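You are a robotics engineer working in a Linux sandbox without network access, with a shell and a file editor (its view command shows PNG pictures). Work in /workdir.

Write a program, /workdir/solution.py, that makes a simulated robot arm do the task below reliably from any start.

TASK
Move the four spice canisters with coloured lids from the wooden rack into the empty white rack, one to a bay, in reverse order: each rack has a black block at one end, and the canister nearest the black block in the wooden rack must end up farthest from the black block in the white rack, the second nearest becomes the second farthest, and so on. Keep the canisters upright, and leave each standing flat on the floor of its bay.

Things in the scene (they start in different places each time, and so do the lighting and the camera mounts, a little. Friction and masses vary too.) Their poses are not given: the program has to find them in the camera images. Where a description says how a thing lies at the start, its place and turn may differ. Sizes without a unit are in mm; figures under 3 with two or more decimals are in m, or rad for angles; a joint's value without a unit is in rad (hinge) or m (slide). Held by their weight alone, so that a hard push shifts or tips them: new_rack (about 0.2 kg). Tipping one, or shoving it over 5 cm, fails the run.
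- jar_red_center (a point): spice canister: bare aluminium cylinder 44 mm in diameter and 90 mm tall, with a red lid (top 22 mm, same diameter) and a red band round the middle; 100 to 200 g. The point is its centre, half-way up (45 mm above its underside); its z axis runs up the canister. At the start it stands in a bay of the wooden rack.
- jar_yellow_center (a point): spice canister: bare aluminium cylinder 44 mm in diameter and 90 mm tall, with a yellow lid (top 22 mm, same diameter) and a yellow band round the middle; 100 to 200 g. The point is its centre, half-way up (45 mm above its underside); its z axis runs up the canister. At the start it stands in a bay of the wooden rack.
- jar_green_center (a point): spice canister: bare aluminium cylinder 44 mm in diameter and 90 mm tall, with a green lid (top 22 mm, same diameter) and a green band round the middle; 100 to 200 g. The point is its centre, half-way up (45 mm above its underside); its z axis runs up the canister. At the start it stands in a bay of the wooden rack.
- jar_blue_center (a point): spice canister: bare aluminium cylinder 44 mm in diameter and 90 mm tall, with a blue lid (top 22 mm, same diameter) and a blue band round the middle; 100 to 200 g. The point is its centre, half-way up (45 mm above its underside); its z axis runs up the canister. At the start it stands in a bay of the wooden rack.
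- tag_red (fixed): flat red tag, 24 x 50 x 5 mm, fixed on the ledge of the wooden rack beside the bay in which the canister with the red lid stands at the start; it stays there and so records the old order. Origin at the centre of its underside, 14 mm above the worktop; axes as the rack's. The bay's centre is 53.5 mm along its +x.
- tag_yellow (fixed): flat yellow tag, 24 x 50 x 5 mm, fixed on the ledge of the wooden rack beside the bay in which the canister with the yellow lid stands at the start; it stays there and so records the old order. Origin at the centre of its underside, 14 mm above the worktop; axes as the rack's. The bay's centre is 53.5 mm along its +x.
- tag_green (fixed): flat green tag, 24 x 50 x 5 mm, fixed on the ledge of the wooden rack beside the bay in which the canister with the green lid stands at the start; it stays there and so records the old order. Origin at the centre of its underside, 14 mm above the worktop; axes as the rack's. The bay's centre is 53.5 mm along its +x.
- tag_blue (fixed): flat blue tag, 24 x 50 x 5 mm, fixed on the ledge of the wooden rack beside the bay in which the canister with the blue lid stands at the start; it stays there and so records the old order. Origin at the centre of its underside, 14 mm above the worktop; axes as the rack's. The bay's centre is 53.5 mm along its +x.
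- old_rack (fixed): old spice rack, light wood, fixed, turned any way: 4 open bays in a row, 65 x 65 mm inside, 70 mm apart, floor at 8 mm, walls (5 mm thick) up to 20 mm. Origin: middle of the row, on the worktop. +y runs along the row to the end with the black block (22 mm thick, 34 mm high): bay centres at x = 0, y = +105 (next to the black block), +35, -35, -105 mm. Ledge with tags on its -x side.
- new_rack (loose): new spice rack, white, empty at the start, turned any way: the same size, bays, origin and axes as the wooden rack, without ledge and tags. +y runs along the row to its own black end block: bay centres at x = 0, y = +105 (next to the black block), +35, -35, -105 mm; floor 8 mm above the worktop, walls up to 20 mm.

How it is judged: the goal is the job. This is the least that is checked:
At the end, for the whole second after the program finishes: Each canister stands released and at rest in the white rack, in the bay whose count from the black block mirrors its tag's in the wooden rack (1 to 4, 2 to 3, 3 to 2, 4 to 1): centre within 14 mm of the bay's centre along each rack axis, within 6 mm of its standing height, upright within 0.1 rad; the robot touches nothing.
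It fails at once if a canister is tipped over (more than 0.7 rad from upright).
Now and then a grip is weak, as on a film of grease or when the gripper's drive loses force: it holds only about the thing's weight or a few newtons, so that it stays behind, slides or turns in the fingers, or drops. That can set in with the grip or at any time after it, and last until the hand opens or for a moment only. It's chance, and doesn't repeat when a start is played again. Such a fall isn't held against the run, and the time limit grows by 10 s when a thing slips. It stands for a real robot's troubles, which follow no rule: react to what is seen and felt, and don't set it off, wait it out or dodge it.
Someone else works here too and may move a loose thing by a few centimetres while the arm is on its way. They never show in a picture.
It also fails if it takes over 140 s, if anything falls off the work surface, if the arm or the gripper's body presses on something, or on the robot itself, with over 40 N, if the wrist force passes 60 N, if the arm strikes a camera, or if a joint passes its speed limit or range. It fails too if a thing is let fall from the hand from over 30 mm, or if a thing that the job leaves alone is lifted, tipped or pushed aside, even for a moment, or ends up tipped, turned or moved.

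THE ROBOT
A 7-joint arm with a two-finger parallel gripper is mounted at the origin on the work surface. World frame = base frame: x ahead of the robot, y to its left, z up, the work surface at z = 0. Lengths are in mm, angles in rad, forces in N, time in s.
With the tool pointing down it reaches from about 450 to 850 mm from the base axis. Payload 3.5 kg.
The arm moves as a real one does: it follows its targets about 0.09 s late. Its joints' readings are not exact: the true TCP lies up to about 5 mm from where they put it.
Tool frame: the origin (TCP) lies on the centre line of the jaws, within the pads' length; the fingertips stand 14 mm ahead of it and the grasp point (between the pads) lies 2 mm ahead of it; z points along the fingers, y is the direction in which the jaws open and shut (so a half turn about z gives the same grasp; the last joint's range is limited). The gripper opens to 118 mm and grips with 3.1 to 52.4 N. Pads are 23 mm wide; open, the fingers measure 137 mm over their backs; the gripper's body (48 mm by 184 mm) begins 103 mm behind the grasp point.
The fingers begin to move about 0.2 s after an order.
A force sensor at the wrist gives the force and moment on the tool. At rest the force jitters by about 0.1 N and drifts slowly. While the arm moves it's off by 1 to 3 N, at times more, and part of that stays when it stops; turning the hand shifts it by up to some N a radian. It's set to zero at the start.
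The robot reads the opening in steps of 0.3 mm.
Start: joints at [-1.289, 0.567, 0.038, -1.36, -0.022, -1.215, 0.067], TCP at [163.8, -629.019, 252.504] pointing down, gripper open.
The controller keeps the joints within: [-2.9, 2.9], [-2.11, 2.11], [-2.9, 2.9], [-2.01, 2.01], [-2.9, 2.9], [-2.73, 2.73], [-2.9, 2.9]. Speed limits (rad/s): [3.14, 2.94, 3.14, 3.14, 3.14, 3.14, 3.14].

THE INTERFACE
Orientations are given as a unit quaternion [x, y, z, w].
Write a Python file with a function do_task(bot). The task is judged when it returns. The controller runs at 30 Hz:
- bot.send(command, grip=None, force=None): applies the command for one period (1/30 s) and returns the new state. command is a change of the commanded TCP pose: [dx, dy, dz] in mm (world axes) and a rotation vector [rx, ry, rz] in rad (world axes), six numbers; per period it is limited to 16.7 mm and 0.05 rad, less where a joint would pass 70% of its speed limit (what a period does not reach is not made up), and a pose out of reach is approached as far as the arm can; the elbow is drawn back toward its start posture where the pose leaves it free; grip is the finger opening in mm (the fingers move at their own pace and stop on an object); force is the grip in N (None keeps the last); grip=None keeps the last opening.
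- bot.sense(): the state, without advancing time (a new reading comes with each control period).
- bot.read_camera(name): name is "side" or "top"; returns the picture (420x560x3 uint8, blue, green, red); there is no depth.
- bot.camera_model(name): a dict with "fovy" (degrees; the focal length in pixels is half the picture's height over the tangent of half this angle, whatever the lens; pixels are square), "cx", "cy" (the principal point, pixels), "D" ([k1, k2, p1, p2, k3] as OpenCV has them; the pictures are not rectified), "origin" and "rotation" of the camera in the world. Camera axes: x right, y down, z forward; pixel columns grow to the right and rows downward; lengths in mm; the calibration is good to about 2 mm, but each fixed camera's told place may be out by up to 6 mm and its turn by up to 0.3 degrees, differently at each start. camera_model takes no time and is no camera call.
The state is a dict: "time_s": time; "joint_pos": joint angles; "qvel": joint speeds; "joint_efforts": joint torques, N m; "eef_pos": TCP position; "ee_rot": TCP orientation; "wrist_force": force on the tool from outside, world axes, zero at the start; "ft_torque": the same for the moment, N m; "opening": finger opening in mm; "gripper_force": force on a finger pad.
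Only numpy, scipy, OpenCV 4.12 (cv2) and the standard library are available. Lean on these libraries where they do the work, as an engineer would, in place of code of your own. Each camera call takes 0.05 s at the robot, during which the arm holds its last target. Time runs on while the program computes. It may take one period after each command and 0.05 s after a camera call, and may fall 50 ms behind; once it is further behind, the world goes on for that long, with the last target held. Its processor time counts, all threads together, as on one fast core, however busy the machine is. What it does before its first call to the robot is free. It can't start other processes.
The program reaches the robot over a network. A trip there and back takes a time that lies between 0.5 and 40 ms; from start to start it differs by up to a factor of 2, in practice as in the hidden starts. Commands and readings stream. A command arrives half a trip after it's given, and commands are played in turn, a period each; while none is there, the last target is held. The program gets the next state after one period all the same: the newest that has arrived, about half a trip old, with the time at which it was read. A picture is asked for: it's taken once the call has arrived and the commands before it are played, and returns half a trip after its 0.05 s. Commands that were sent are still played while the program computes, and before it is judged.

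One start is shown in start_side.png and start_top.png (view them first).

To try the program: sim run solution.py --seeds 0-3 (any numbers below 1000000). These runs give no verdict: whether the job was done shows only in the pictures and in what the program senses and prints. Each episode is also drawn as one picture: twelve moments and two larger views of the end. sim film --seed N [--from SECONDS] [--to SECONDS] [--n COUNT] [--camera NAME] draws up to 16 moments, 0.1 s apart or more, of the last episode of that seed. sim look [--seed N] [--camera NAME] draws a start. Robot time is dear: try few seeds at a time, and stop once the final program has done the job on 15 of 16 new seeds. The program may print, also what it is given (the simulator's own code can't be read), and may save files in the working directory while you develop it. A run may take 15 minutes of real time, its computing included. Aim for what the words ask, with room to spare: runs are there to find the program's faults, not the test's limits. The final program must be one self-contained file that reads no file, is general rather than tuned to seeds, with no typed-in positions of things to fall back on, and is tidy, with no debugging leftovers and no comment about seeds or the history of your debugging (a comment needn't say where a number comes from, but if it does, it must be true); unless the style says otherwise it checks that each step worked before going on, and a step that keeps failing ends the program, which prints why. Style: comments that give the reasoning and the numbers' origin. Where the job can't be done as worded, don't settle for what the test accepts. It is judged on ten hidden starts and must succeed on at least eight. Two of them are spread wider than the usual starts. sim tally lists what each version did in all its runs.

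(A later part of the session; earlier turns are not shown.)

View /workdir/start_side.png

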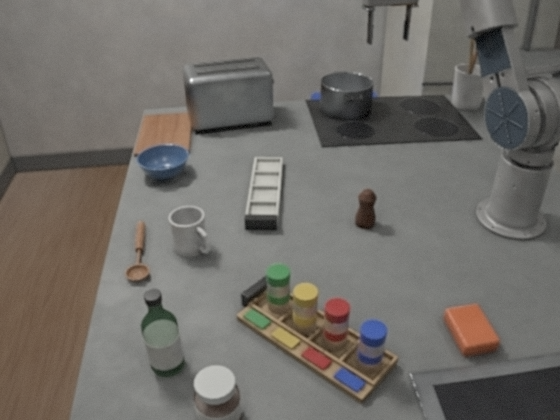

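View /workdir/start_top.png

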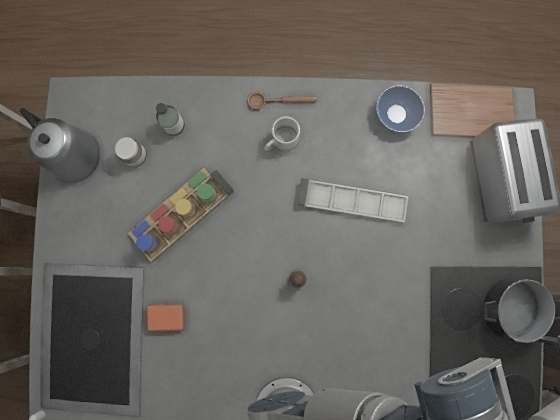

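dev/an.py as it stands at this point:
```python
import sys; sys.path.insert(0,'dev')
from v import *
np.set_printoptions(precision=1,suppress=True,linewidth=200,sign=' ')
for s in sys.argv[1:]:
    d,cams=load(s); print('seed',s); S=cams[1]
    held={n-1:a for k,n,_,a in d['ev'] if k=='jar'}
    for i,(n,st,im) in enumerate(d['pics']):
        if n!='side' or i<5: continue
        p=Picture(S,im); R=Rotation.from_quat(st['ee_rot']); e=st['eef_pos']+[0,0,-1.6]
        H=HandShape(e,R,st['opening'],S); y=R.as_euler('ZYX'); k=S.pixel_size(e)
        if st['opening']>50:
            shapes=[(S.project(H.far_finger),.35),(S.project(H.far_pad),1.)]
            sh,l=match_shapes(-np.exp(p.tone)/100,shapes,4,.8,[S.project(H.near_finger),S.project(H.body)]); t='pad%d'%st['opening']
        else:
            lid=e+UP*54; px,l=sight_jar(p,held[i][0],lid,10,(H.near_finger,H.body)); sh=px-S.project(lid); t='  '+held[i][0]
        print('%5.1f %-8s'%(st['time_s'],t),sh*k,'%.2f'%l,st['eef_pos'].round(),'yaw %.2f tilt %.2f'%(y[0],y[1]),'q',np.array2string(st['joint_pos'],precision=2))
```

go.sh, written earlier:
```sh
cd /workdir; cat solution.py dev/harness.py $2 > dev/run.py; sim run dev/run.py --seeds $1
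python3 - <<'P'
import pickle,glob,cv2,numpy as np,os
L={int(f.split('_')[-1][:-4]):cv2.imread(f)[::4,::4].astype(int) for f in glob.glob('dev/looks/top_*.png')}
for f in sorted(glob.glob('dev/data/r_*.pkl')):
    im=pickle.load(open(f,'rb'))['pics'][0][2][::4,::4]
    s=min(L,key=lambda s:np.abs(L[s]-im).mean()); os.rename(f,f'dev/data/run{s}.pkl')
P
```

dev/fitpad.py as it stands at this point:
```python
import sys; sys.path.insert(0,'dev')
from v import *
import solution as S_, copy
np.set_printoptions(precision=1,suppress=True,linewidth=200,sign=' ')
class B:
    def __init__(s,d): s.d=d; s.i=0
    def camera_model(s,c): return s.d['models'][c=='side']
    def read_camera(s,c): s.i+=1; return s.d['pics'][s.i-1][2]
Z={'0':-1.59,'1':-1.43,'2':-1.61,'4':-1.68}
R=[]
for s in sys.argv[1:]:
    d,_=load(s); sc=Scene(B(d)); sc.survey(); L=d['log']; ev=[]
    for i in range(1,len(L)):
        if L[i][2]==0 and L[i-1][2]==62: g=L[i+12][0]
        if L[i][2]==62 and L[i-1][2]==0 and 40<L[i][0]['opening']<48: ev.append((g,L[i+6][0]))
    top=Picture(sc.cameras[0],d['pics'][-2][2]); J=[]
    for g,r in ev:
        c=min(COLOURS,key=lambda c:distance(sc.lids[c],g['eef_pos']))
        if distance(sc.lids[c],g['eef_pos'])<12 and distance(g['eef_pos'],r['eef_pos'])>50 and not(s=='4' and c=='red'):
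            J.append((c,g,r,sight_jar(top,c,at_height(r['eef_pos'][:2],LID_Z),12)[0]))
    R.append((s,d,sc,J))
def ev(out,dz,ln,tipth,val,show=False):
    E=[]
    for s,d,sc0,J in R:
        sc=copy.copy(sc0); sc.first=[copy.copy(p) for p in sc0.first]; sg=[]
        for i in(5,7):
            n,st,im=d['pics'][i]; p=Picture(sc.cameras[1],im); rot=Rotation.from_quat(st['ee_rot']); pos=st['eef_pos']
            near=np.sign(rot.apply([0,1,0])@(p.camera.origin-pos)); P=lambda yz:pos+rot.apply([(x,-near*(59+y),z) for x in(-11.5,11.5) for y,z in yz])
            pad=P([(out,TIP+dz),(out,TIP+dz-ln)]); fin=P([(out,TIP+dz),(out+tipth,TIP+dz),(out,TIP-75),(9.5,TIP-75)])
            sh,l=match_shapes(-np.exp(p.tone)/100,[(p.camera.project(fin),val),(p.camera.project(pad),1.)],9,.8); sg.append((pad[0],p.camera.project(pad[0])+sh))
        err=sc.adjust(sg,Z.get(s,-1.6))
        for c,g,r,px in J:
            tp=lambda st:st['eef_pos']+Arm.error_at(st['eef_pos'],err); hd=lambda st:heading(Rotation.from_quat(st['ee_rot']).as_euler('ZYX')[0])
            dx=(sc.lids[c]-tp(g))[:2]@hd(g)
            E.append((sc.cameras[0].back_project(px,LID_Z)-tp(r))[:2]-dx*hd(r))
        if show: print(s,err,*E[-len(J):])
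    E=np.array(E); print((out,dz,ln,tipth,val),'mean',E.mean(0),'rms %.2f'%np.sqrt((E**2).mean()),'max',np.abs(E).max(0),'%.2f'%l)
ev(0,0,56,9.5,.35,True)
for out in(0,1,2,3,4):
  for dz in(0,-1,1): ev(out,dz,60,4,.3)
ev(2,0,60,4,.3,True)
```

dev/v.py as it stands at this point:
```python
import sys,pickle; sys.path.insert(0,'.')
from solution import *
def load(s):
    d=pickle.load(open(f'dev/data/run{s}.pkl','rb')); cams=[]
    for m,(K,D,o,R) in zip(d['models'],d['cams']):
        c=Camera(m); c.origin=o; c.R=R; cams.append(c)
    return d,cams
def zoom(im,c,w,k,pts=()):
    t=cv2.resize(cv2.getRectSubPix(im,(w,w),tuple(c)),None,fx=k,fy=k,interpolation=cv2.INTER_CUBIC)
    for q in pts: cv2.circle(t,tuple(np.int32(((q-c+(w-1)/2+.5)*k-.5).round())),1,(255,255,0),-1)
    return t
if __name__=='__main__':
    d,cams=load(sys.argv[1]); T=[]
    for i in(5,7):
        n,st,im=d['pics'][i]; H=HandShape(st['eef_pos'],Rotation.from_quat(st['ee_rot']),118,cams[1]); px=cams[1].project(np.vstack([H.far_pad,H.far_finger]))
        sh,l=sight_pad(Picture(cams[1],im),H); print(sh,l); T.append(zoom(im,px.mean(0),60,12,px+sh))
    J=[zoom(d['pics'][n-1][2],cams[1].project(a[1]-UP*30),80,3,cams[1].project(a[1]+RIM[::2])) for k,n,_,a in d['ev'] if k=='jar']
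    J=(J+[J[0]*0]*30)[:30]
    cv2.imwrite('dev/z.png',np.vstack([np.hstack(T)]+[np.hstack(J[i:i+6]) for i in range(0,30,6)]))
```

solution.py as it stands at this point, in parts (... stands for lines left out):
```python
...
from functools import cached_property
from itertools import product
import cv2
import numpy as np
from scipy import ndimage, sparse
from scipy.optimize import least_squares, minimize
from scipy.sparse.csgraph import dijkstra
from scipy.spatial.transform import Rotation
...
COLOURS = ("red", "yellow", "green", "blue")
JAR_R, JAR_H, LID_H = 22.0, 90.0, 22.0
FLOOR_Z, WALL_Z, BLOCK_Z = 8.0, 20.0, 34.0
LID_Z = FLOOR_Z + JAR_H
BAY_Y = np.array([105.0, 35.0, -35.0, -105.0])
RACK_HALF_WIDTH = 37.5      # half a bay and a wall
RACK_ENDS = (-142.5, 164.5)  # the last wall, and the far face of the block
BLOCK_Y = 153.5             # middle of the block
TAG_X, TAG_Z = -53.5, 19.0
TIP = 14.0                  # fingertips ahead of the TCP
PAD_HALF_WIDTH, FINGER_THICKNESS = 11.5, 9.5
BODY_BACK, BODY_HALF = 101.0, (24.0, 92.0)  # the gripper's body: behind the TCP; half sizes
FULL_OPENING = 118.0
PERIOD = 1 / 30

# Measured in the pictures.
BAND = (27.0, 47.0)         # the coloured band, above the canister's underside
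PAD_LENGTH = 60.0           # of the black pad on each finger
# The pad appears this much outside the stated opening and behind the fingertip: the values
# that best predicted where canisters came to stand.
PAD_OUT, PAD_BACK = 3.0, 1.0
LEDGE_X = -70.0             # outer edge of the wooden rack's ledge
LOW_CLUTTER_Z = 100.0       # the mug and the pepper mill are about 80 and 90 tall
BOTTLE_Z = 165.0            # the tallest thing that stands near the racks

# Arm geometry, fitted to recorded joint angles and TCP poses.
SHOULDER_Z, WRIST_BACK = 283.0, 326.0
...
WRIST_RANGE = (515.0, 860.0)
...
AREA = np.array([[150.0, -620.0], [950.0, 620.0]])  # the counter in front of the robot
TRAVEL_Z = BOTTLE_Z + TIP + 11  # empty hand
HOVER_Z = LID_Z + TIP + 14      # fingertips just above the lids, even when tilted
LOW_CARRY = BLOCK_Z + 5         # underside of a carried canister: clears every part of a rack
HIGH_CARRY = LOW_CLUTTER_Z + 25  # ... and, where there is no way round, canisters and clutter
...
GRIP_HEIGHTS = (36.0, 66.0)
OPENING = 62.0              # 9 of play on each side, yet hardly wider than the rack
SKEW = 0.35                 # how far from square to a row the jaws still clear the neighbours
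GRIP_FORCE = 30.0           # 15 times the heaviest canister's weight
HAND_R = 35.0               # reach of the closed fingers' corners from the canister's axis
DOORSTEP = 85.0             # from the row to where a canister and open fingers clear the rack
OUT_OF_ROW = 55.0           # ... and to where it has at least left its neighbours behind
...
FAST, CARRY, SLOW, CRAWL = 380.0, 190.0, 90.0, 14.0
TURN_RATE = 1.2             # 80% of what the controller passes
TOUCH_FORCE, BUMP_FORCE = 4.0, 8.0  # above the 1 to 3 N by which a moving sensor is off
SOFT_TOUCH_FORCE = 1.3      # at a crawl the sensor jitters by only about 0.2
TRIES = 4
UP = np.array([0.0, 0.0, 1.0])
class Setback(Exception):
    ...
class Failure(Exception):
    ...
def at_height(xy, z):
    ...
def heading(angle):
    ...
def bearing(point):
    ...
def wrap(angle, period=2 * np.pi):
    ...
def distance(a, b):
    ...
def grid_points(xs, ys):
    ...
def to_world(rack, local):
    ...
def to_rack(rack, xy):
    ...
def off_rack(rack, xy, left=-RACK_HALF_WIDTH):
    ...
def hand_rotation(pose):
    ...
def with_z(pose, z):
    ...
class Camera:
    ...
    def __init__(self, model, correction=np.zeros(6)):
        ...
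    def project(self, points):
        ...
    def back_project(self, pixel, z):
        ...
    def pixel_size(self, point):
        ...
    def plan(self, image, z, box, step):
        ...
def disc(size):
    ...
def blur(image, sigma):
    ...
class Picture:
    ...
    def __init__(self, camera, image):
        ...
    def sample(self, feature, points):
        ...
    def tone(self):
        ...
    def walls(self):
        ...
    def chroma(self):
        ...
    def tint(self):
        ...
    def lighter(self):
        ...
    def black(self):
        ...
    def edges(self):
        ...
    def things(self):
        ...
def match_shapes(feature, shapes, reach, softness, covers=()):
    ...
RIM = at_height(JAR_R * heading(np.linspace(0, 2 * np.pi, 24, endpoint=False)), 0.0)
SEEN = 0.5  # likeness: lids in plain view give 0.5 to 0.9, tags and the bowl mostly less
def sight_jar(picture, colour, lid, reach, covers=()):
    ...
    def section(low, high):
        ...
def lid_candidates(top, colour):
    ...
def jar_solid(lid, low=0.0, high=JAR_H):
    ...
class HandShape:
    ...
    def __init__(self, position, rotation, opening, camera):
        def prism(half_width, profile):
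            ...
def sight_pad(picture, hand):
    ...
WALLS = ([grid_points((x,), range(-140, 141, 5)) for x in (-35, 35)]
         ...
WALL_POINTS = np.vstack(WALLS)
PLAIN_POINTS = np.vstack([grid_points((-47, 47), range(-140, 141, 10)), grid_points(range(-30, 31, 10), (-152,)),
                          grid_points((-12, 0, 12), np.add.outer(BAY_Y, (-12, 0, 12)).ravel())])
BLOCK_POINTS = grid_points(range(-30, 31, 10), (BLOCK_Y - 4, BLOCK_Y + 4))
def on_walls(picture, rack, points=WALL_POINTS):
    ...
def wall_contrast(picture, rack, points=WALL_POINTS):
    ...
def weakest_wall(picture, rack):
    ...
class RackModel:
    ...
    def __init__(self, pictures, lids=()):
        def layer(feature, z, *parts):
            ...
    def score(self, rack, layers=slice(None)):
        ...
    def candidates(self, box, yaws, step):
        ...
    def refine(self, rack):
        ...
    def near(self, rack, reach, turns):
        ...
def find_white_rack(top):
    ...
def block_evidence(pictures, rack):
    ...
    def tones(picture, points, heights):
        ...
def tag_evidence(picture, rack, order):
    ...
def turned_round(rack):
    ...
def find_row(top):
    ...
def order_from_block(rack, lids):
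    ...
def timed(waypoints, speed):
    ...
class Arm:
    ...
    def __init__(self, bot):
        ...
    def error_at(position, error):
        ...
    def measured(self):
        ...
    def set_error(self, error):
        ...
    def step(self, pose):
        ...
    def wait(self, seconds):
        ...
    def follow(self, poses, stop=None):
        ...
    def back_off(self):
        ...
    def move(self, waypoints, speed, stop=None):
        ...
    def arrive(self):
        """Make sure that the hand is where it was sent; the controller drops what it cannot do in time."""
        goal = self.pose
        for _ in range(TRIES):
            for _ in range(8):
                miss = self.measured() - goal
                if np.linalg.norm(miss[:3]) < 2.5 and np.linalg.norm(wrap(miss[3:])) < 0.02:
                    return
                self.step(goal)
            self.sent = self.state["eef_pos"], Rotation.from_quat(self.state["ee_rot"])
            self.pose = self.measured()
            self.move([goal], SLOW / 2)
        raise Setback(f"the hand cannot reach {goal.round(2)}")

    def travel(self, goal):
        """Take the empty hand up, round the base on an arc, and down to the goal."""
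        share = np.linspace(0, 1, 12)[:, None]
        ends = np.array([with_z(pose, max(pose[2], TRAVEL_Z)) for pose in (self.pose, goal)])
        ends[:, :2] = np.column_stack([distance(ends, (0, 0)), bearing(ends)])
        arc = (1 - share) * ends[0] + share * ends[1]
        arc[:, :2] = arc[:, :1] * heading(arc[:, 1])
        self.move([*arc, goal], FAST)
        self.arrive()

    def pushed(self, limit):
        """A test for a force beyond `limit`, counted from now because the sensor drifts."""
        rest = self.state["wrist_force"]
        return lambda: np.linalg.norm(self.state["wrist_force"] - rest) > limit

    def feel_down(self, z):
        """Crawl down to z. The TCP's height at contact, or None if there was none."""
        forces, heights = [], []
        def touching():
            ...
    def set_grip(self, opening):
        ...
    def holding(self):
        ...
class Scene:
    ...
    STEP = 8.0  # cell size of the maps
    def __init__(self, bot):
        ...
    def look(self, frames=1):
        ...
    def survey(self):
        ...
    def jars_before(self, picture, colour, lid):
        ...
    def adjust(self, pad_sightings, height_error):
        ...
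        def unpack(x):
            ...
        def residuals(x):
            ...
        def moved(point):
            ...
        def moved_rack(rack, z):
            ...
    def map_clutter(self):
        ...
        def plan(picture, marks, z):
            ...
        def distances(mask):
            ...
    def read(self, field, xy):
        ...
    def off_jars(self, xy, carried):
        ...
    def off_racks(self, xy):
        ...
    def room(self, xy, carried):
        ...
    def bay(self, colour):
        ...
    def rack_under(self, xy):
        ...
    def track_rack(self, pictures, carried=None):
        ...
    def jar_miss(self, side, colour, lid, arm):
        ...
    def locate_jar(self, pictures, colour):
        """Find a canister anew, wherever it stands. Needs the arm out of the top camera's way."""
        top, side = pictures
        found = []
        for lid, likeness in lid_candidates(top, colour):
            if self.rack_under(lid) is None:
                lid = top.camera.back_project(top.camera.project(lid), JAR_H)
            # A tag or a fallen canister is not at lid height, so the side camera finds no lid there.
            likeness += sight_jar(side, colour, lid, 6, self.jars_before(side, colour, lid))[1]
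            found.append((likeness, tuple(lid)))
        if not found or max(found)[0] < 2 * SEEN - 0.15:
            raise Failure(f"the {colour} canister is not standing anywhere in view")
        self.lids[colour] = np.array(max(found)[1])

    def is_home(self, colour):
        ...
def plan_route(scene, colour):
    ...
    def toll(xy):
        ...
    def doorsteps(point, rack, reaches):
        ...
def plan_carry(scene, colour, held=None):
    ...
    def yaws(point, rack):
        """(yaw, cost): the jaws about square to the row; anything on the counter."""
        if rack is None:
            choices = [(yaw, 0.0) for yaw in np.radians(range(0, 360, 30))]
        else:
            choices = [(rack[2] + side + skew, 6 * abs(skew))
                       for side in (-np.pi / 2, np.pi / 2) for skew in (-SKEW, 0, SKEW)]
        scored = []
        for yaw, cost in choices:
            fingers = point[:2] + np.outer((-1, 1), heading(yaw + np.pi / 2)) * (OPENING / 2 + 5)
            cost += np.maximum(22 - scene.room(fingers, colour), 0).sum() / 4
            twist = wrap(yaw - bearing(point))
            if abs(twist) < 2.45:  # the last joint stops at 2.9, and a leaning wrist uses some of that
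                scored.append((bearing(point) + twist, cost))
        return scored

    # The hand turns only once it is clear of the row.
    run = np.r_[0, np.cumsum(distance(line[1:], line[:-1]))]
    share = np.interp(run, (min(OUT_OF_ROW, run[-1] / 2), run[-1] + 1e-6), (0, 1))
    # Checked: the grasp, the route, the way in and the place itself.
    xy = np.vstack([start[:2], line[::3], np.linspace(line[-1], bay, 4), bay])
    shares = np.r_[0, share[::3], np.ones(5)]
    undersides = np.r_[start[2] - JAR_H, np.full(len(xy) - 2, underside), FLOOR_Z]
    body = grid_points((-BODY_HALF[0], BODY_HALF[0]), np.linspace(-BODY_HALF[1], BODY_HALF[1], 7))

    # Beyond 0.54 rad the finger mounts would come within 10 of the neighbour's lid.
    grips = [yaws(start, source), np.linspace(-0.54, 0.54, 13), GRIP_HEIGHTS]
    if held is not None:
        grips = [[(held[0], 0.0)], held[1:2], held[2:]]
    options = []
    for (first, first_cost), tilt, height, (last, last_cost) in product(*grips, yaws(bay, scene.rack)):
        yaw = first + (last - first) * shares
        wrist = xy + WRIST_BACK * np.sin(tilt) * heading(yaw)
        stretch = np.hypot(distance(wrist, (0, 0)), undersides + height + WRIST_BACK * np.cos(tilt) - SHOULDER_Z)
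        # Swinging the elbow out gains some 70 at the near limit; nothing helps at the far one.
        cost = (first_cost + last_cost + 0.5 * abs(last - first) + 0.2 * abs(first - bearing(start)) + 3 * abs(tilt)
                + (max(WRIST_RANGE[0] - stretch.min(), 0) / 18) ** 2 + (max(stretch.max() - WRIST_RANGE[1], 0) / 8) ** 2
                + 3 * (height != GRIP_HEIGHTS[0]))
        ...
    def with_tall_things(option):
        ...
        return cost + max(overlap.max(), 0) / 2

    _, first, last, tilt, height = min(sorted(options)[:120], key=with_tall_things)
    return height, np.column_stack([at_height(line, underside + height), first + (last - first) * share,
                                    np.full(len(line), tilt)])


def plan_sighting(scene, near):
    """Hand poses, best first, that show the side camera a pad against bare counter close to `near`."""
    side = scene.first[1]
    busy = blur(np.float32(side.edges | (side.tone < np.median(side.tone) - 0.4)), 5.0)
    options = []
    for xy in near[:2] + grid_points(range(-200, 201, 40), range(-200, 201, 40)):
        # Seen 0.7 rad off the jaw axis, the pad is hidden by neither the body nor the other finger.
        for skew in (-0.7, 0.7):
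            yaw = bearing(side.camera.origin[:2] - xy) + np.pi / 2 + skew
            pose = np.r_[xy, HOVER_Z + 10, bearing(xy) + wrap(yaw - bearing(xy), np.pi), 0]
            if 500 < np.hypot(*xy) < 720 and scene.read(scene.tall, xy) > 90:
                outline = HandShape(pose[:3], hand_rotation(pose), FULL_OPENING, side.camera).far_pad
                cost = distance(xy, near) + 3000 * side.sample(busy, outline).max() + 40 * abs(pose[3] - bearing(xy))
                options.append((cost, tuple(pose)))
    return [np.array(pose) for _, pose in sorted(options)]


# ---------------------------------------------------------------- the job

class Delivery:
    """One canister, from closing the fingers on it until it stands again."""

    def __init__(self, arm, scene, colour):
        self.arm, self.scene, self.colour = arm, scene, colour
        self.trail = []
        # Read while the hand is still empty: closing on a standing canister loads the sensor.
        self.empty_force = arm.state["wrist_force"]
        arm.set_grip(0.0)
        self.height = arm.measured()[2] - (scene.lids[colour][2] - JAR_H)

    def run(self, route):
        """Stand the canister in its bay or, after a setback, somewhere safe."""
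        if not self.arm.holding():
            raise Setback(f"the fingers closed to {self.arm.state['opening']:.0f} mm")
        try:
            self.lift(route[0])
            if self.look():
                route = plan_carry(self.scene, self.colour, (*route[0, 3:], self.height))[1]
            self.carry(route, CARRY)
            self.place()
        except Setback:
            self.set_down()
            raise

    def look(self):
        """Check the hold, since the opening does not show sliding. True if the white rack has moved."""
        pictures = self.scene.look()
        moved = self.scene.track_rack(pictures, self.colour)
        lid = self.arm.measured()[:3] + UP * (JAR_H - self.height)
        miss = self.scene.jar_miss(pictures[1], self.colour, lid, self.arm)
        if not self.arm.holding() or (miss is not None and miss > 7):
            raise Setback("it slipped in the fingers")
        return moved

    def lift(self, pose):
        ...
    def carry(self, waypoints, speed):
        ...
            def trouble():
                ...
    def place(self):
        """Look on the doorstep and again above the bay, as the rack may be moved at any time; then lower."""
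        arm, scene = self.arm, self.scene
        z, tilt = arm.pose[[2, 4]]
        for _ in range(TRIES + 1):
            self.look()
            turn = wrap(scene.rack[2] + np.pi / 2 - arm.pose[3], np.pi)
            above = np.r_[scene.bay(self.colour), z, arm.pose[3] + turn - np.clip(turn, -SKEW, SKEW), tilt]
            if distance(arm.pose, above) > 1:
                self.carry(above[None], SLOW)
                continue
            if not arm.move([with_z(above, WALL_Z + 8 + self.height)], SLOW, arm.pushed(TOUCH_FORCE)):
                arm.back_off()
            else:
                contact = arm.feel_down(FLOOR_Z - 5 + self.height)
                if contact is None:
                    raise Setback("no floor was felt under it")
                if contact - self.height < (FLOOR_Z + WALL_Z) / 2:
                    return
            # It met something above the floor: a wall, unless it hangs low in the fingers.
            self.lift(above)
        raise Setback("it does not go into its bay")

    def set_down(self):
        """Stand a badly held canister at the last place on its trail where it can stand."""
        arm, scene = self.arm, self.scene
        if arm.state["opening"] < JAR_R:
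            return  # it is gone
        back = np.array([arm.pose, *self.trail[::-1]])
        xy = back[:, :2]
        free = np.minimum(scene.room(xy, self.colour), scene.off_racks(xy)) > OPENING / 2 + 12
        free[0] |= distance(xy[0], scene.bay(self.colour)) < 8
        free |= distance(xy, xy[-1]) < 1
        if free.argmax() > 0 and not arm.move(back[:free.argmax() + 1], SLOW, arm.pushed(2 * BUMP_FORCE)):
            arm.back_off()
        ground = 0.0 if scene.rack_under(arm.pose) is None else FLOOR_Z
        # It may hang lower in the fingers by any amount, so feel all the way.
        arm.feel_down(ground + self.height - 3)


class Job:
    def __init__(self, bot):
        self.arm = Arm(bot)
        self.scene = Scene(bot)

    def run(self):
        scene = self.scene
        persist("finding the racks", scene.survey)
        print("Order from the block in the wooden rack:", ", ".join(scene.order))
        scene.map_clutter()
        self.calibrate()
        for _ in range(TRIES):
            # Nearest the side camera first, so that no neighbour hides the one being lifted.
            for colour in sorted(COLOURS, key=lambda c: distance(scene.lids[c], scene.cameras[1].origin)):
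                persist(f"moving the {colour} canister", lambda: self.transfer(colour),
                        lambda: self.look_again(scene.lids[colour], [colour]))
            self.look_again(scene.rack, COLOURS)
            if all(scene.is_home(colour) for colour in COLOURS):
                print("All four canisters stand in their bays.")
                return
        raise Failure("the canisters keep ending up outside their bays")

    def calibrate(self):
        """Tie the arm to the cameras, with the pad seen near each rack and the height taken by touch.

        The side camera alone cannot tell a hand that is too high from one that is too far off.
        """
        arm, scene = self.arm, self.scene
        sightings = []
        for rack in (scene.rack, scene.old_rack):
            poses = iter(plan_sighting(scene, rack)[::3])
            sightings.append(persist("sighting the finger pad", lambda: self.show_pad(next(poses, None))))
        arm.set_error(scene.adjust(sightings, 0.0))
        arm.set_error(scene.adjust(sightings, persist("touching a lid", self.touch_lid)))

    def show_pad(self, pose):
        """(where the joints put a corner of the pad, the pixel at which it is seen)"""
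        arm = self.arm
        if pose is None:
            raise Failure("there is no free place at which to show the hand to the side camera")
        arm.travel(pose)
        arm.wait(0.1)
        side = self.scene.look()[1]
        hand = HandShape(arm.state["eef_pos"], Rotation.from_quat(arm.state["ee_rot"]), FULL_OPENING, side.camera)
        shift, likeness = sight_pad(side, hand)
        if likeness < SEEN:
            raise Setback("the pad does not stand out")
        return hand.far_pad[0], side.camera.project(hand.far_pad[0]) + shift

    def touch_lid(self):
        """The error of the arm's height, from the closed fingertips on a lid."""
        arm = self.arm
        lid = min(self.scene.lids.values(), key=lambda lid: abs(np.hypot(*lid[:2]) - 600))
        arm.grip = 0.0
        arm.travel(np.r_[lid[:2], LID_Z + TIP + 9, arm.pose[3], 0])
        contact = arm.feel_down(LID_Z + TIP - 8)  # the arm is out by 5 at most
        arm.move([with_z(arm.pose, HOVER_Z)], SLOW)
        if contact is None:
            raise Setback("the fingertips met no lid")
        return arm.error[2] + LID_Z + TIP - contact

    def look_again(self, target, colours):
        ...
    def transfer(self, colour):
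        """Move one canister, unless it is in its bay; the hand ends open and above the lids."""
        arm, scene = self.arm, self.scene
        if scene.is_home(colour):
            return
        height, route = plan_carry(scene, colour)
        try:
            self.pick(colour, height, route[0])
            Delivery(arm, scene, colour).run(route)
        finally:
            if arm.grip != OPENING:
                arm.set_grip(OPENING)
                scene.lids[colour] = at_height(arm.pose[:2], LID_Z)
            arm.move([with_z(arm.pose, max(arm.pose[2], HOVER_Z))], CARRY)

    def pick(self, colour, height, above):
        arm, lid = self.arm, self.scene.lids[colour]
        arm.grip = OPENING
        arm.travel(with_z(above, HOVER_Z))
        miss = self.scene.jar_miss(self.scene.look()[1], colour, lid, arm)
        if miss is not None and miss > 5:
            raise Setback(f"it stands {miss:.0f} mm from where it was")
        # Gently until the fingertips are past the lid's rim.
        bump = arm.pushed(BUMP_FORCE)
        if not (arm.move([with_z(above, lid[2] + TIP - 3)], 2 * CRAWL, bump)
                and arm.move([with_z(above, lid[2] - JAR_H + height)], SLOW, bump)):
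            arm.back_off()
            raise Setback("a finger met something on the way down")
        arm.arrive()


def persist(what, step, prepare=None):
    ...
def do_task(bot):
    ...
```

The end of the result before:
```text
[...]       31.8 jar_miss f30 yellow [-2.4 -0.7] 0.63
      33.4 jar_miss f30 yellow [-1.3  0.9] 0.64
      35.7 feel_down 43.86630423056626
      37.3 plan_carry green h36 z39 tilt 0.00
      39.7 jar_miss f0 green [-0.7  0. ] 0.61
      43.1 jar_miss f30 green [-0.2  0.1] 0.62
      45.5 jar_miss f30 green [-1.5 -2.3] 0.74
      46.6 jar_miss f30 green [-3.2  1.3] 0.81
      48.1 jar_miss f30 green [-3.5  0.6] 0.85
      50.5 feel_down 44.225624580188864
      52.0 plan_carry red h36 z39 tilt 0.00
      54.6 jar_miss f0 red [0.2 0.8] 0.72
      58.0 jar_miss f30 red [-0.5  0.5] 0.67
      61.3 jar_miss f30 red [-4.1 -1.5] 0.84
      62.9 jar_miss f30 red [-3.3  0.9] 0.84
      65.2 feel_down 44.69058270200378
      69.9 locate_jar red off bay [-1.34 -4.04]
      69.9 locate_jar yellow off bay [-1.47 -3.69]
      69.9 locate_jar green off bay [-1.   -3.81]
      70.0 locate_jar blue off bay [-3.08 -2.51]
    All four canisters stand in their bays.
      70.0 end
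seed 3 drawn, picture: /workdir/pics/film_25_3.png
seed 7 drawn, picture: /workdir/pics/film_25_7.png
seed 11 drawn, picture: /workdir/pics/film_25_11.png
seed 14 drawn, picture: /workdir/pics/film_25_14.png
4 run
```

```bash
cd /workdir; sed -i "s/^Z={/Z={'7':-1.5,'11':-1.66,'3':-1.63,'14':-1.79,/; s/^ev(0,0,56.*//; s/for out in(0,1,2,3,4)/for out in(2,2.5,3,3.5)/; s/dz in(0,-1,1)/dz in(0,-.5,-1)/; s/^ev(2,0,60,4,.3,True)/ev(3,-1,60,4,.3,True);ev(2.5,-.5,60,4,.3,True)/" dev/fitpad.py; python3 dev/fitpad.py 0 1 2 4 7 11 3 14; python3 dev/an.py 11 | cut -c1-90; python3 dev/v.py 11
```

View /workdir/dev/z.png

```text
(2, 0, 60, 4, 0.3) mean [-0.2  1.4] rms 1.98 max [ 5.1  3.6] 0.85
(2, -0.5, 60, 4, 0.3) mean [-0.2  0.9] rms 1.74 max [ 4.7  2.9] 0.85
(2, -1, 60, 4, 0.3) mean [-0.2  0.4] rms 1.57 max [ 4.2  2.7] 0.85
(2.5, 0, 60, 4, 0.3) mean [-0.2  1.1] rms 1.78 max [ 5.   3.2] 0.84
(2.5, -0.5, 60, 4, 0.3) mean [-0.1  0.6] rms 1.58 max [ 4.5  3. ] 0.85
(2.5, -1, 60, 4, 0.3) mean [-0.2  0.1] rms 1.49 max [ 4.   3.2] 0.85
(3, 0, 60, 4, 0.3) mean [-0.2  0.8] rms 1.65 max [ 4.8  3.2] 0.83
(3, -0.5, 60, 4, 0.3) mean [-0.2  0.3] rms 1.53 max [ 4.3  3.2] 0.83
(3, -1, 60, 4, 0.3) mean [-0.2 -0.2] rms 1.56 max [ 3.9  4.1] 0.84
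(3.5, 0, 60, 4, 0.3) mean [-0.2  0.5] rms 1.57 max [ 4.6  3.2] 0.84
(3.5, -0.5, 60, 4, 0.3) mean [-0.2 -0. ] rms 1.54 max [ 4.2  3.7] 0.84
(3.5, -1, 60, 4, 0.3) mean [-0.2 -0.5] rms 1.68 max [ 4.1  5.1] 0.85
0 [ 0.8 -3.1 -1.6] [-0.7  0.4] [-0.3 -0.3] [ 0.  -0.8] [-1.6 -0.1]
1 [ 0.3 -1.6 -1.4] [ 0.7  0.7] [-0.7 -1.2] [-0.5 -1.1] [-0.6 -0.2]
2 [ 2.2 -0.4 -1.6] [ 0.2  2.7] [ 0.5 -0.8] [-0.3  2.2] [ 0.4  1.6]
4 [-0.6 -2.  -1.7] [-3.8  0.5] [-2.6  0.5] [-1.7  0.8]
7 [ 1.  -1.5 -1.5] [ 0.2 -1. ] [-0.5 -1.6] [ 0.3 -1.1] [-0.4 -1. ]
11 [-0.7 -1.7 -1.7] [-2.5 -1.9] [-0.9 -4.1] [-2.  -1.6] [-3.2  0.5]
3 [ 0.1 -0.7 -1.6] [ 2.5  1.9] [ 2.7  1.5] [ 3.9  1.2] [ 2.6  0.8]
14 [ 0.9 -1.1 -1.8] [-0.  -1.9] [ 0.7 -0.8] [ 0.6 -0.4] [ 0.2 -0.8]
(3, -1, 60, 4, 0.3) mean [-0.2 -0.2] rms 1.56 max [ 3.9  4.1] 0.84
0 [ 1.1 -2.8 -1.6] [-0.9  1.3] [-0.5  0.6] [-0.3  0.2] [-2.1  0.8]
1 [ 0.2 -1.6 -1.4] [ 0.2  0.9] [-1.2 -1. ] [-0.9 -0.9] [-1.1  0. ]
2 [ 2.  -0.9 -1.6] [ 1.  3.] [ 0.6  1.3] [ 0.5  2.5] [ 1.1  1.9]
4 [-0.7 -2.2 -1.7] [-2.9  1.2] [-1.7  1.1] [-0.8  1.4]
7 [ 0.8 -1.8 -1.5] [ 0.2 -0. ] [-0.4 -0.6] [ 0.4 -0.2] [-0.3  0. ]
11 [-0.7 -1.9 -1.7] [-3.3 -0. ] [-1.6 -2.3] [-2.7  0.2] [-2.4  0.9]
3 [ 0.2 -1.2 -1.6] [ 3.   2.4] [ 3.3  2. ] [ 4.5  1.7] [ 3.2  1.4]
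14 [ 0.7 -0.8 -1.8] [-0.1 -1. ] [ 0.6  0. ] [ 0.4  0.4] [ 0. -0.]
(2.5, -0.5, 60, 4, 0.3) mean [-0.1  0.6] rms 1.58 max [ 4.5  3. ] 0.85
seed 11
  3.8 pad117   [ 1.1 -0.4] 0.75 [ 543. -374.  136.] yaw 0.63 tilt 0.00 q [-0.75  0.65  0.3
  7.0 pad117   [-0.9 -2. ] 0.83 [ 482.  279.  136.] yaw 0.46 tilt -0.00 q [ 0.51  0.52  0.
 11.8 pad62    [-1.6 -1.3] 0.79 [ 500.  426.  128.] yaw 1.74 tilt 0.09 q [ 0.66  0.69  0.2
 15.1   yellow [-2.8 -4.2] 0.46 [ 501.  427.   78.] yaw 1.74 tilt 0.09 q [ 0.76  0.77  0.0
 20.1   yellow [-0.1 -0.9] 0.84 [ 519. -263.   76.] yaw -0.75 tilt 0.09 q [-0.24  0.78 -0.
 21.6   yellow [-0.4 -1.3] 0.80 [ 461. -326.   77.] yaw -0.75 tilt 0.09 q [-0.44  0.72 -0.
 28.9 pad62    [-1.5 -1.4] 0.78 [ 513.  355.  128.] yaw 1.74 tilt 0.09 q [ 0.49  0.63  0.3
 32.2   green  [-2.  -2.4] 0.45 [ 515.  357.   79.] yaw 1.74 tilt 0.09 q [ 0.65  0.72  0.0
 34.8   green  [-0.2 -1.2] 0.69 [ 501.   63.   79.] yaw 0.43 tilt 0.09 q [ 0.4   0.66 -0.2
 37.2   green  [-0.6 -1.6] 0.78 [ 469. -216.   77.] yaw -0.75 tilt 0.09 q [-0.13  0.72 -0.
 38.7   green  [-0.1 -3.1] 0.83 [ 410. -278.   77.] yaw -0.75 tilt 0.09 q [-0.31  0.67 -0.
 46.1 pad62    [-1.6 -1.4] 0.84 [ 528.  283.  128.] yaw 1.74 tilt 0.27 q [ 0.56  0.65  0.1
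 49.4   red    [-1.1 -4.9] 0.48 [ 529.  285.   79.] yaw 1.74 tilt 0.27 q [ 0.69  0.74 -0.0
 53.2   red    [-1.5 -1.9] 0.84 [ 417. -168.   78.] yaw -0.76 tilt 0.27 q [-0.15  0.7  -0.
 54.7   red    [-1.3 -2.3] 0.85 [ 359. -230.   77.] yaw -0.75 tilt 0.27 q [-0.3   0.68 -0.
 61.3 pad62    [-1.6 -3.4] 0.85 [ 537.  219.  128.] yaw -1.40 tilt 0.54 q [ 0.14  0.63 -0.
 64.6   blue   [ 1.3 -1.5] 0.83 [ 536.  218.   78.] yaw -1.40 tilt 0.54 q [ 0.05  0.68  0.
 68.1   blue   [ 2.3 -1.6] 0.87 [ 366. -122.   77.] yaw -0.76 tilt 0.54 q [-0.45  0.66  0.
 69.6   blue   [ 3.1 -2.2] 0.88 [ 307. -183.   77.] yaw -0.76 tilt 0.54 q [-0.55  0.65  0.
 76.6 pad62    [-0.3 -2. ] 0.78 [ 390.  403.  223.] yaw 0.80 tilt -0.00 q [ 0.64  0.4   0.
[0.46561936 0.38929218] 0.7175798
[-0.46683529 -0.86848879] 0.8249628
```

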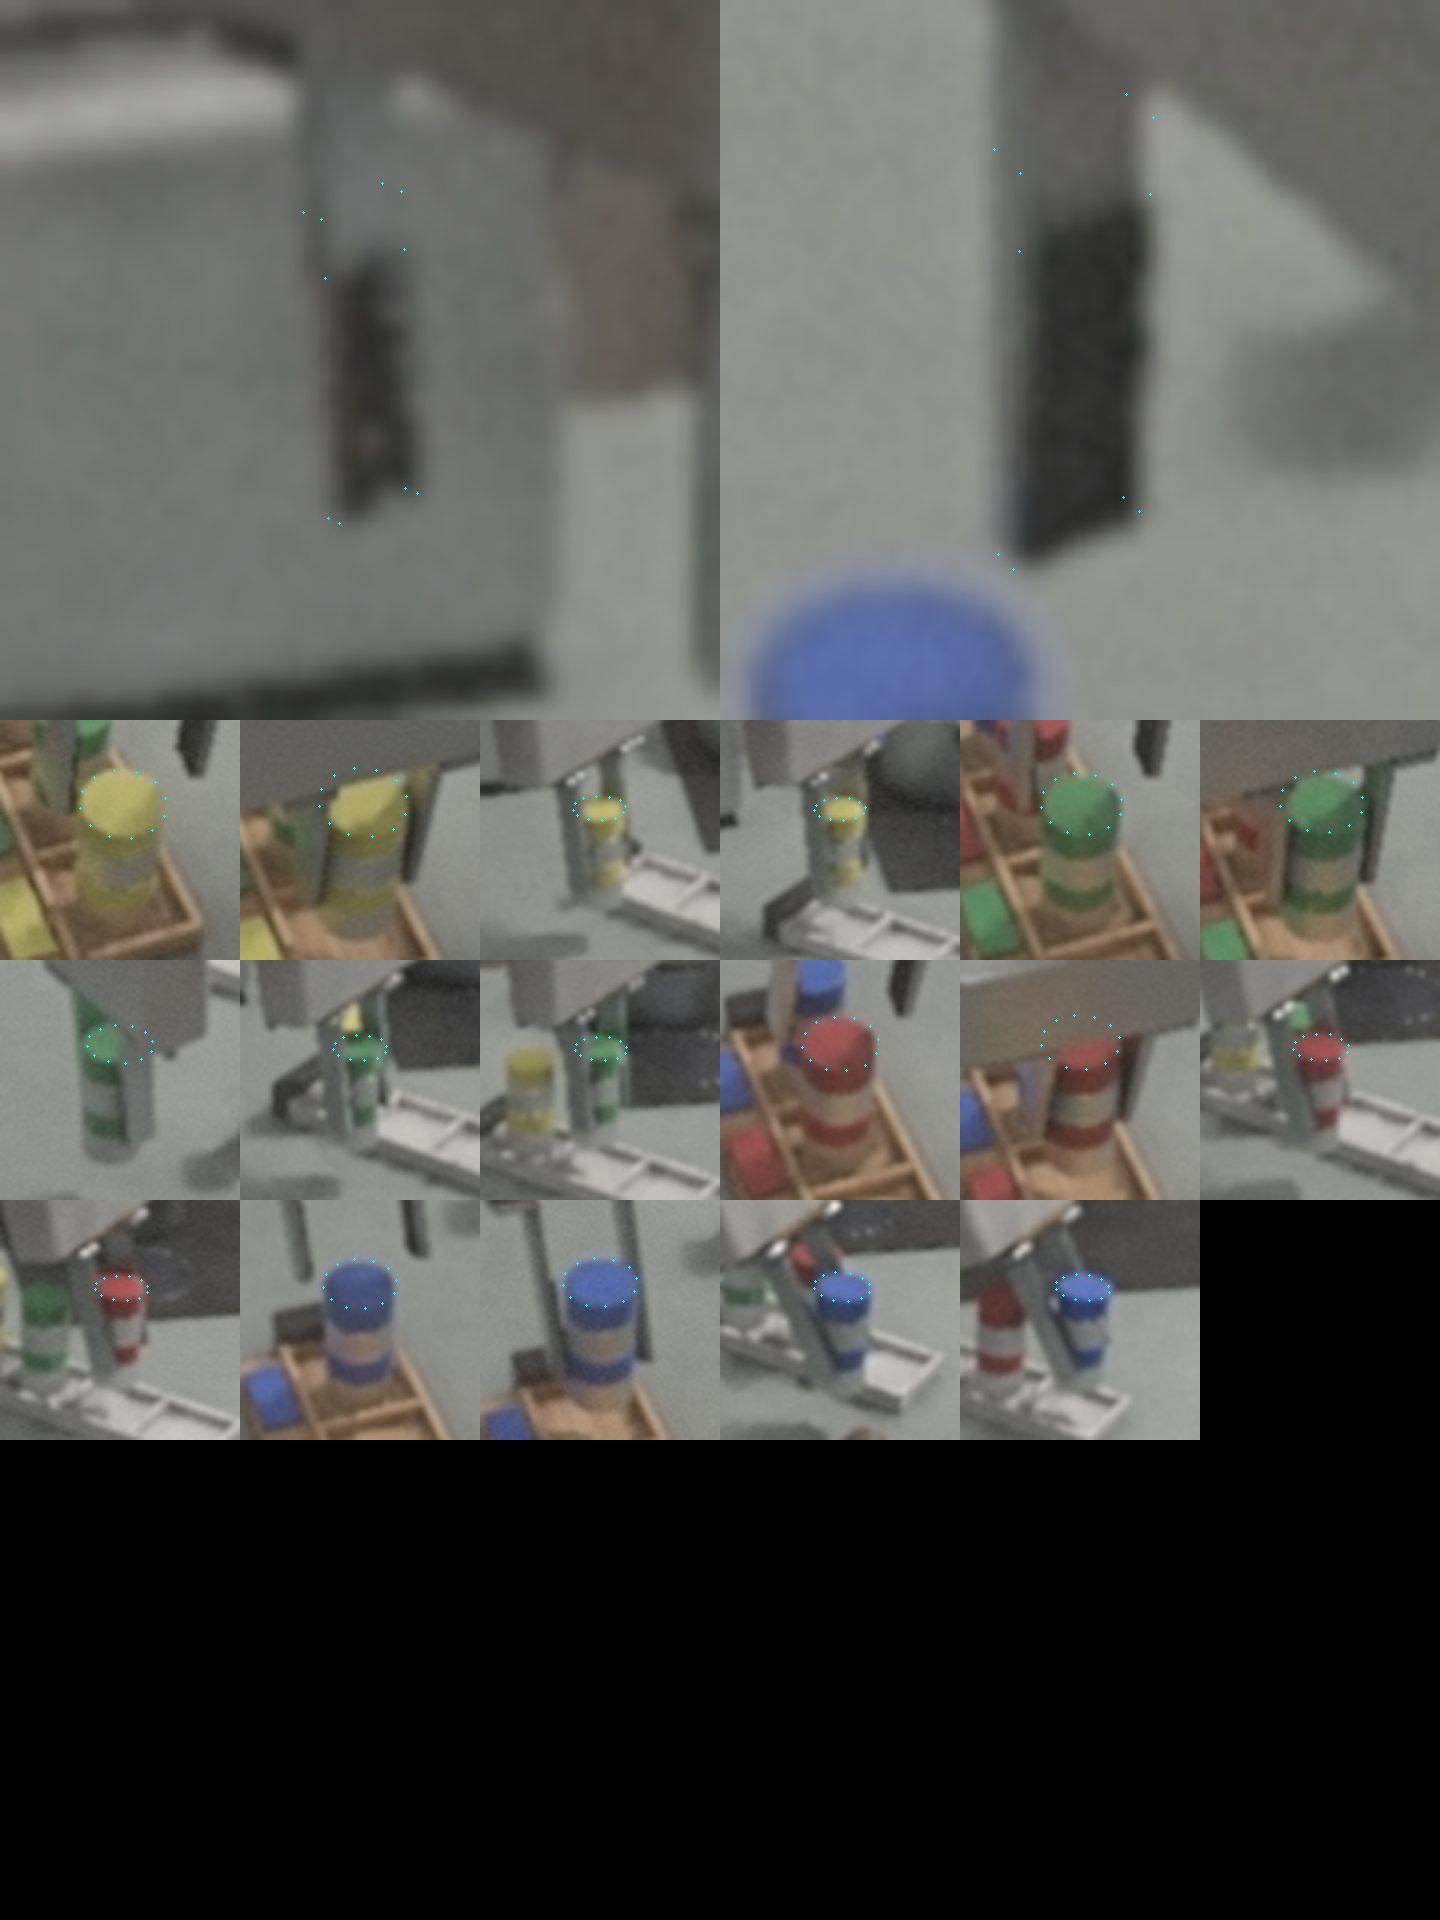

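```bash
cd /workdir; python3 - <<'E'
import pickle,numpy as np
np.set_printoptions(precision=1,suppress=True,linewidth=200,sign=' ')
for s in (0,1,2,7,11,3,14):
    L=pickle.load(open(f'dev/data/run{s}.pkl','rb'))['log']; P=L[0][0]['eef_pos']+np.cumsum([c[:3] for _,c,_ in L],0); E=np.array([l[0]['eef_pos'] for l in L])-P
    print(s,'grasp',*[E[i+12,:2] for i in range(1,len(L)) if L[i][2]==0 and L[i-1][2]==62],'| before touch',*[E[i-12,:2] for i in range(1,len(L)) if L[i][2]==62 and L[i-1][2]==0 and L[i][0]['opening']>40])
s=open('solution.py').read()
def rep(a,b):
    global s
    assert s.count(a)==1,a
    s=s.replace(a,b)
def between(a,b,new):
    global s
    i=s.index(a); j=s.index(b,i); s=s[:i]+new+s[j:]
rep("PAD_OUT, PAD_BACK = 3.0, 1.0","PAD_OUT, PAD_BACK = 2.5, 1.0")
rep("TRIES = 4","TRIES = 5")
between("def plan_sighting","# -----",'''def plan_sightings(scene, near):
    """Pairs of hand poses, best first, that show the side camera a pad against a plain ground close to `near`.

    Seen 0.7 rad off the jaw axis, the pad is hidden by neither the body nor the other finger.
    The two of a pair are mirror images, so that a bias from the finger's flank cancels.
    """
    side = scene.first[1]
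    busy = blur(np.float32(side.edges | (side.tone < np.median(side.tone) - 0.4)), 5.0)
    options = []
    for xy in near[:2] + grid_points(range(-200, 201, 40), range(-200, 201, 40)):
        if 500 < np.hypot(*xy) < 720 and scene.read(scene.tall, xy) > FULL_OPENING / 2 + 30:
            twist = wrap(bearing(side.camera.origin[:2] - xy) + np.pi / 2 - bearing(xy), np.pi)
            pair = [np.r_[xy, HOVER_Z + 10, bearing(xy) + twist + skew, 0] for skew in (-0.7, 0.7)]
            pads = np.vstack([HandShape(pose[:3], hand_rotation(pose), FULL_OPENING, side.camera).far_pad for pose in pair])
            options.append((distance(xy, near) + 2000 * side.sample(busy, pads).mean(), pair))
    return [pair for _, pair in sorted(options, key=lambda option: option[0])]


''')
between("        sightings = []","    def touch_lid",'''        sightings = []
        for rack in (scene.rack, scene.old_rack):
            pairs = iter(plan_sightings(scene, rack)[::3])
            sightings += persist("sighting the finger pad", lambda: self.show_pad(next(pairs, None)))
        arm.set_error(scene.adjust(sightings, 0.0))
        height_error = persist("touching a lid", self.touch_lid, lambda: self.look_again(scene.old_rack, COLOURS))
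        arm.set_error(scene.adjust(sightings, height_error))

    def show_pad(self, poses):
        """For each pose: where the joints put a corner of the pad, and the pixel at which it is seen."""
        arm = self.arm
        if poses is None:
            raise Failure("there is no free place at which to show the hand to the side camera")
        arm.travel(poses[0])
        sightings = []
        for pose in poses:
            if pose is not poses[0]:
                arm.move([pose], SLOW)
            arm.wait(0.1)
            side = self.scene.look()[1]
            hand = HandShape(arm.state["eef_pos"], Rotation.from_quat(arm.state["ee_rot"]), FULL_OPENING, side.camera)
            shift, likeness = sight_pad(side, hand)
            if likeness < SEEN:
                raise Setback("the pad does not stand out")
            sightings.append((hand.far_pad[0], side.camera.project(hand.far_pad[0]) + shift))
        return sightings

''')
rep('''        if not found or max(found)[0] < 2 * SEEN - 0.15:''','''        if not found or max(found)[0] < 0.8:  # both views give 1.1 and more, a clear top view alone about 0.8''')
rep("np.linspace(-0.54, 0.54, 13), GRIP_HEIGHTS]","np.linspace(-0.54, 0.54, 13), heights]")
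rep("    # Beyond 0.54","    # A canister on the counter is gripped no lower than one in a rack: it may stand by a wall.\n    heights = np.add(GRIP_HEIGHTS, LID_Z - start[2])\n    # Beyond 0.54")
rep("3 * (height != GRIP_HEIGHTS[0])","3 * (height == heights[1])")
between("    def __init__(self, arm, scene, colour):","    def run(self, route)",'''    def __init__(self, arm, scene, colour, tolerance):
        self.arm, self.scene, self.colour, self.tolerance = arm, scene, colour, tolerance
        self.trail = []
        self.bay_blocked = False
        # Read while the hand is still empty: closing on a standing canister loads the sensor.
        self.empty_force = arm.state["wrist_force"]
        arm.set_grip(0.0)
        # The jaws centre the canister between them, but not along the pads or in height.
        pose, lid = arm.measured(), scene.lids[colour]
        self.ahead = (lid[:2] - pose[:2]) @ heading(pose[3])
        self.height = pose[2] - (lid[2] - JAR_H)

''')
rep("        lid = self.arm.measured()[:3] + UP * (JAR_H - self.height)\n","        pose = self.arm.measured()\n        lid = at_height(pose[:2] + self.ahead * heading(pose[3]), pose[2] - self.height + JAR_H)\n")
rep("miss is not None and miss > 7)","miss is not None and miss > self.tolerance)")
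between("        for _ in range(TRIES + 1):","    def set_down",'''        for _ in range(TRIES):
            if not self.look() and self.bay_blocked:
                # Gripping it anew beside the rack cancels whatever made it miss.
                raise Setback("it met something above the floor of its bay")
            turn = wrap(scene.rack[2] + np.pi / 2 - arm.pose[3], np.pi)
            yaw = arm.pose[3] + turn - np.clip(turn, -SKEW, SKEW)
            above = np.r_[scene.bay(self.colour) - self.ahead * heading(yaw), z, yaw, tilt]
            if distance(arm.pose, above) > 1:
                self.bay_blocked = False
                self.carry(above[None], SLOW)
            elif self.lower():
                return
            else:
                self.bay_blocked = True
                self.lift(above)
        raise Setback("the white rack does not stay put")

    def lower(self):
        """True if the canister came to rest at the floor's height, False if nearer that of a wall's top."""
        arm = self.arm
        if not arm.move([with_z(arm.pose, WALL_Z + 8 + self.height)], SLOW, arm.pushed(TOUCH_FORCE)):
            arm.back_off()
            return False
        contact = arm.feel_down(FLOOR_Z - 5 + self.height)
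        if contact is None:
            raise Setback("no floor was felt under it")
        return contact - self.height < (FLOOR_Z + WALL_Z) / 2

''')
rep("        free[0] |= distance(xy[0], scene.bay(self.colour)) < 8","        free[0] |= not self.bay_blocked and distance(xy[0], scene.bay(self.colour)) < 8")
rep('''        self.scene = Scene(bot)
''','''        self.scene = Scene(bot)
        self.attempts = dict.fromkeys(COLOURS, 0)
''')
rep('''        try:
            self.pick(colour, height, route[0])
            Delivery(arm, scene, colour).run(route)
''','''        # The side camera places a standing canister within about 3, a held one within about 5.
        # The tolerance grows with each attempt, so that a poor view cannot hold the job up for good.
        tolerance = 5 + 1.5 * self.attempts[colour]
        self.attempts[colour] += 1
        try:
            self.approach(colour, height, route[0], tolerance)
            Delivery(arm, scene, colour, tolerance + 2).run(route)
''')
rep('''    def pick(self, colour, height, above):
''','''    def approach(self, colour, height, above, tolerance):
        """Bring the open fingers down round the canister, after a last check that it is still there."""
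''')
rep("miss is not None and miss > 5:","miss is not None and miss > tolerance:")
open('solution.py','w').write(s)
E
cat > dev/fault.py <<'E'

# test harness only: loosen the fingers at chosen moments, hiding it from the opening's reading
_plan=__import__('json').load(open('/workdir/dev/faults.json')); _F=dict(n=0,kind=None,t=0,left=0)
_init=Delivery.__init__
def _i(self,arm,scene,colour,tol):
    _init(self,arm,scene,colour,tol)
    if colour not in _F: _F[colour]=1; _F.update(kind=_plan[_F['n']],d=self,p0=arm.pose.copy()); _F['n']+=1
Delivery.__init__=_i
_send=_Rec.send
def _s(s,c,g,f):
    if g!=0: _F['left']=0; _F['kind']=None if _F.get('closed') else _F['kind']; _F['closed']=False
    else: _F['closed']=True
    k=_F['kind']
    if k and g==0:
        d=_F['d']; p=d.arm.pose
        if {'start':True,'out':distance(p,_F['p0'])>k[1],'in':distance(p,d.scene.bay(d.colour))<k[1]}[k[0]]:
            _F.update(left=k[2],kind=None); _b.print('   FAULT',k,round(s.sense()['time_s'],1))
    loose=_F['left']>0; _F['left']-=loose
    if loose: _F['t']=12
    st=dict(_send(s,c,44.6 if loose else g,f)); _F['t']-=1
    if _F['t']>0 and g==0 and 43<st['opening']<46: st['opening']=43.5
    return st
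_Rec.send=_s
E
echo '[["start",0,999],["out",150,999],["out",5,999],["out",120,3]]' > dev/faults.json; bash dev/go.sh 5 dev/fault.py
```

```text
0 grasp [-0.  -0.7] [-1.6 -1.9] [-1.6 -1.2] [-1.4 -1.1] | before touch [-0.  -0.3] [-0.  -0.3] [-0.  -0.3] [-0.  -0.3]
1 grasp [-1.7 -0.3] [-0.6 -0.6] [-0.5 -0.3] [-0.4 -0.2] | before touch [-0.  -0.3] [-0.  -0.3] [ 0.  -0.3] [-0.  -0.3]
2 grasp [-1.4 -0.9] [-0.5 -0.5] [-0.5 -0.4] [-0.9 -0.5] | before touch [-0.  -0.3] [-0.  -0.3] [-0.  -0.3] [-0.  -0.4]
7 grasp [-1.4 -0.1] [-0.2 -0. ] [-0.6 -0.1] [-0.5 -0.2] | before touch [-0.  -0.3] [-0.  -0.3] [-0.  -0.3] [-0.  -0.3]
11 grasp [-1.7 -1.8] [-1.5 -1.4] [-1.8 -1.7] [-0.5  0.2] | before touch [-0.  -0.3] [ 0.  -0.3] [-0.  -0.3] [-0.  -0.3]
3 grasp [-0.5 -0.3] [-0.4 -0.4] [-0.2  0.1] [-0.6 -0.1] | before touch [-0.1 -0.1] [-0.  -0.3] [-0.  -0.3] [-0.  -0.3]
14 grasp [-0.9 -0.2] [-1.  -0.1] [-1.2 -0. ] [-1.3  0.1] | before touch [ 0.  -0.3] [-0.  -0.3] [-0.  -0.3] [-0.  -0.3]
seed 5: ran (110.67 s, 3.18 s of it while the program computed)
  peaks (forces smoothed over 0.04 s; joint_speed as a share of its limit): {'wrist_N': 39.08, 'joint_speed': 0.53}
  printed:
    Order from the block in the wooden rack: green, blue, yellow, red
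      11.3 adjust (array([-0.65, -2.67,  0.  ]), [[0.39, -0.6], [-0.29, 0.6], [0.28, -0.16], [-0.54, 0.19]])
      13.5 feel_down 113.7191165587027
      14.0 adjust (array([-0.47, -2.89, -1.72]), [[0.3, -0.59], [-0.29, 0.6], [0.32, -0.03], [-0.46, 0.31]])
      14.0 plan_carry green h36 z39 tilt 0.00
      15.7 jar_miss f0 green [-0.8  0.6] 0.77
       FAULT ['start', 0, 999] 18.1
      19.0 jar_miss f0 green [ 2.9 29.4] 0.55
      21.7 feel_down None
    Setback in moving the green canister: it slipped in the fingers.
      27.0 locate_jar green off bay [160.15 507.  ]
      27.1 plan_carry green h36 z39 tilt 0.00
      30.5 jar_miss f0 green [-0.9  0.6] 0.76
      33.8 jar_miss f30 green [-0.  2.] 0.79
      37.4 jar_miss f30 green [-3.5 -0.3] 0.81
      38.8 jar_miss f30 green [-2.   1.3] 0.81
      41.2 feel_down 44.09775008925341
      42.8 plan_carry blue h36 z39 tilt 0.00
      45.6 jar_miss f0 blue [-0.2  0.2] 0.74
      48.9 jar_miss f30 blue [1.  0.6] 0.70
       FAULT ['out', 150, 999] 50.0
      51.1 jar_miss f0 blue [-12.5  25.6] 0.48
      54.4 feel_down None
    Setback in moving the blue canister: it slipped in the fingers.
      59.6 locate_jar blue off bay [116.83 171.68]
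      59.6 plan_carry blue h44 z39 tilt 0.00
      62.0 jar_miss f0 blue [0.  0.2] 0.86
      65.6 jar_miss f30 blue [-2.3  1.4] 0.78
      67.3 jar_miss f30 blue [-2.2  0.3] 0.80
      68.8 jar_miss f30 blue [-2.3  0.2] 0.83
      71.1 feel_down 51.46477653903918
      72.6 plan_carry yellow h36 z39 tilt 0.09
      75.3 jar_miss f0 yellow [0.4 0.9] 0.81
      78.7 jar_miss f30 yellow [0.8 0.4] 0.74
       FAULT ['out', 5, 999] 78.9
      79.8 jar_miss f0 yellow [ 2.  19.1] 0.59
      81.0 feel_down 75.57263711953959
    Setback in moving the yellow canister: it slipped in the fingers.
      85.2 locate_jar yellow off bay [288.65 307.4 ]
      85.2 plan_carry yellow h44 z39 tilt 0.09
      87.9 jar_miss f0 yellow [  0.4 -14.9] 0.82
    Setback in moving the yellow canister: it stands 15 mm from where it was.
      91.2 locate_jar yellow off bay [288.54 307.24]
      91.3 plan_carry yellow h44 z39 tilt 0.09
      93.9 jar_miss f0 yellow [  0.5 -15. ] 0.83
    Setback in moving the yellow canister: it stands 15 mm from where it was.
      97.2 locate_jar yellow off bay [288.75 307.25]
      97.3 plan_carry yellow h44 z39 tilt 0.09
      99.9 jar_miss f0 yellow [  0.1 -15. ] 0.82
    Setback in moving the yellow canister: it stands 15 mm from where it was.
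     103.3 locate_jar yellow off bay [288.45 307.33]
     103.3 plan_carry yellow h44 z39 tilt 0.09
     106.0 jar_miss f0 yellow [  0.4 -14.9] 0.82
    Setback in moving the yellow canister: it stands 15 mm from where it was.
     109.3 locate_jar yellow off bay [288.29 307.33]
    Stopped: moving the yellow canister failed 5 times.
     109.3 end
seed 5 drawn, picture: /workdir/pics/film_26_5.png
1 run
```

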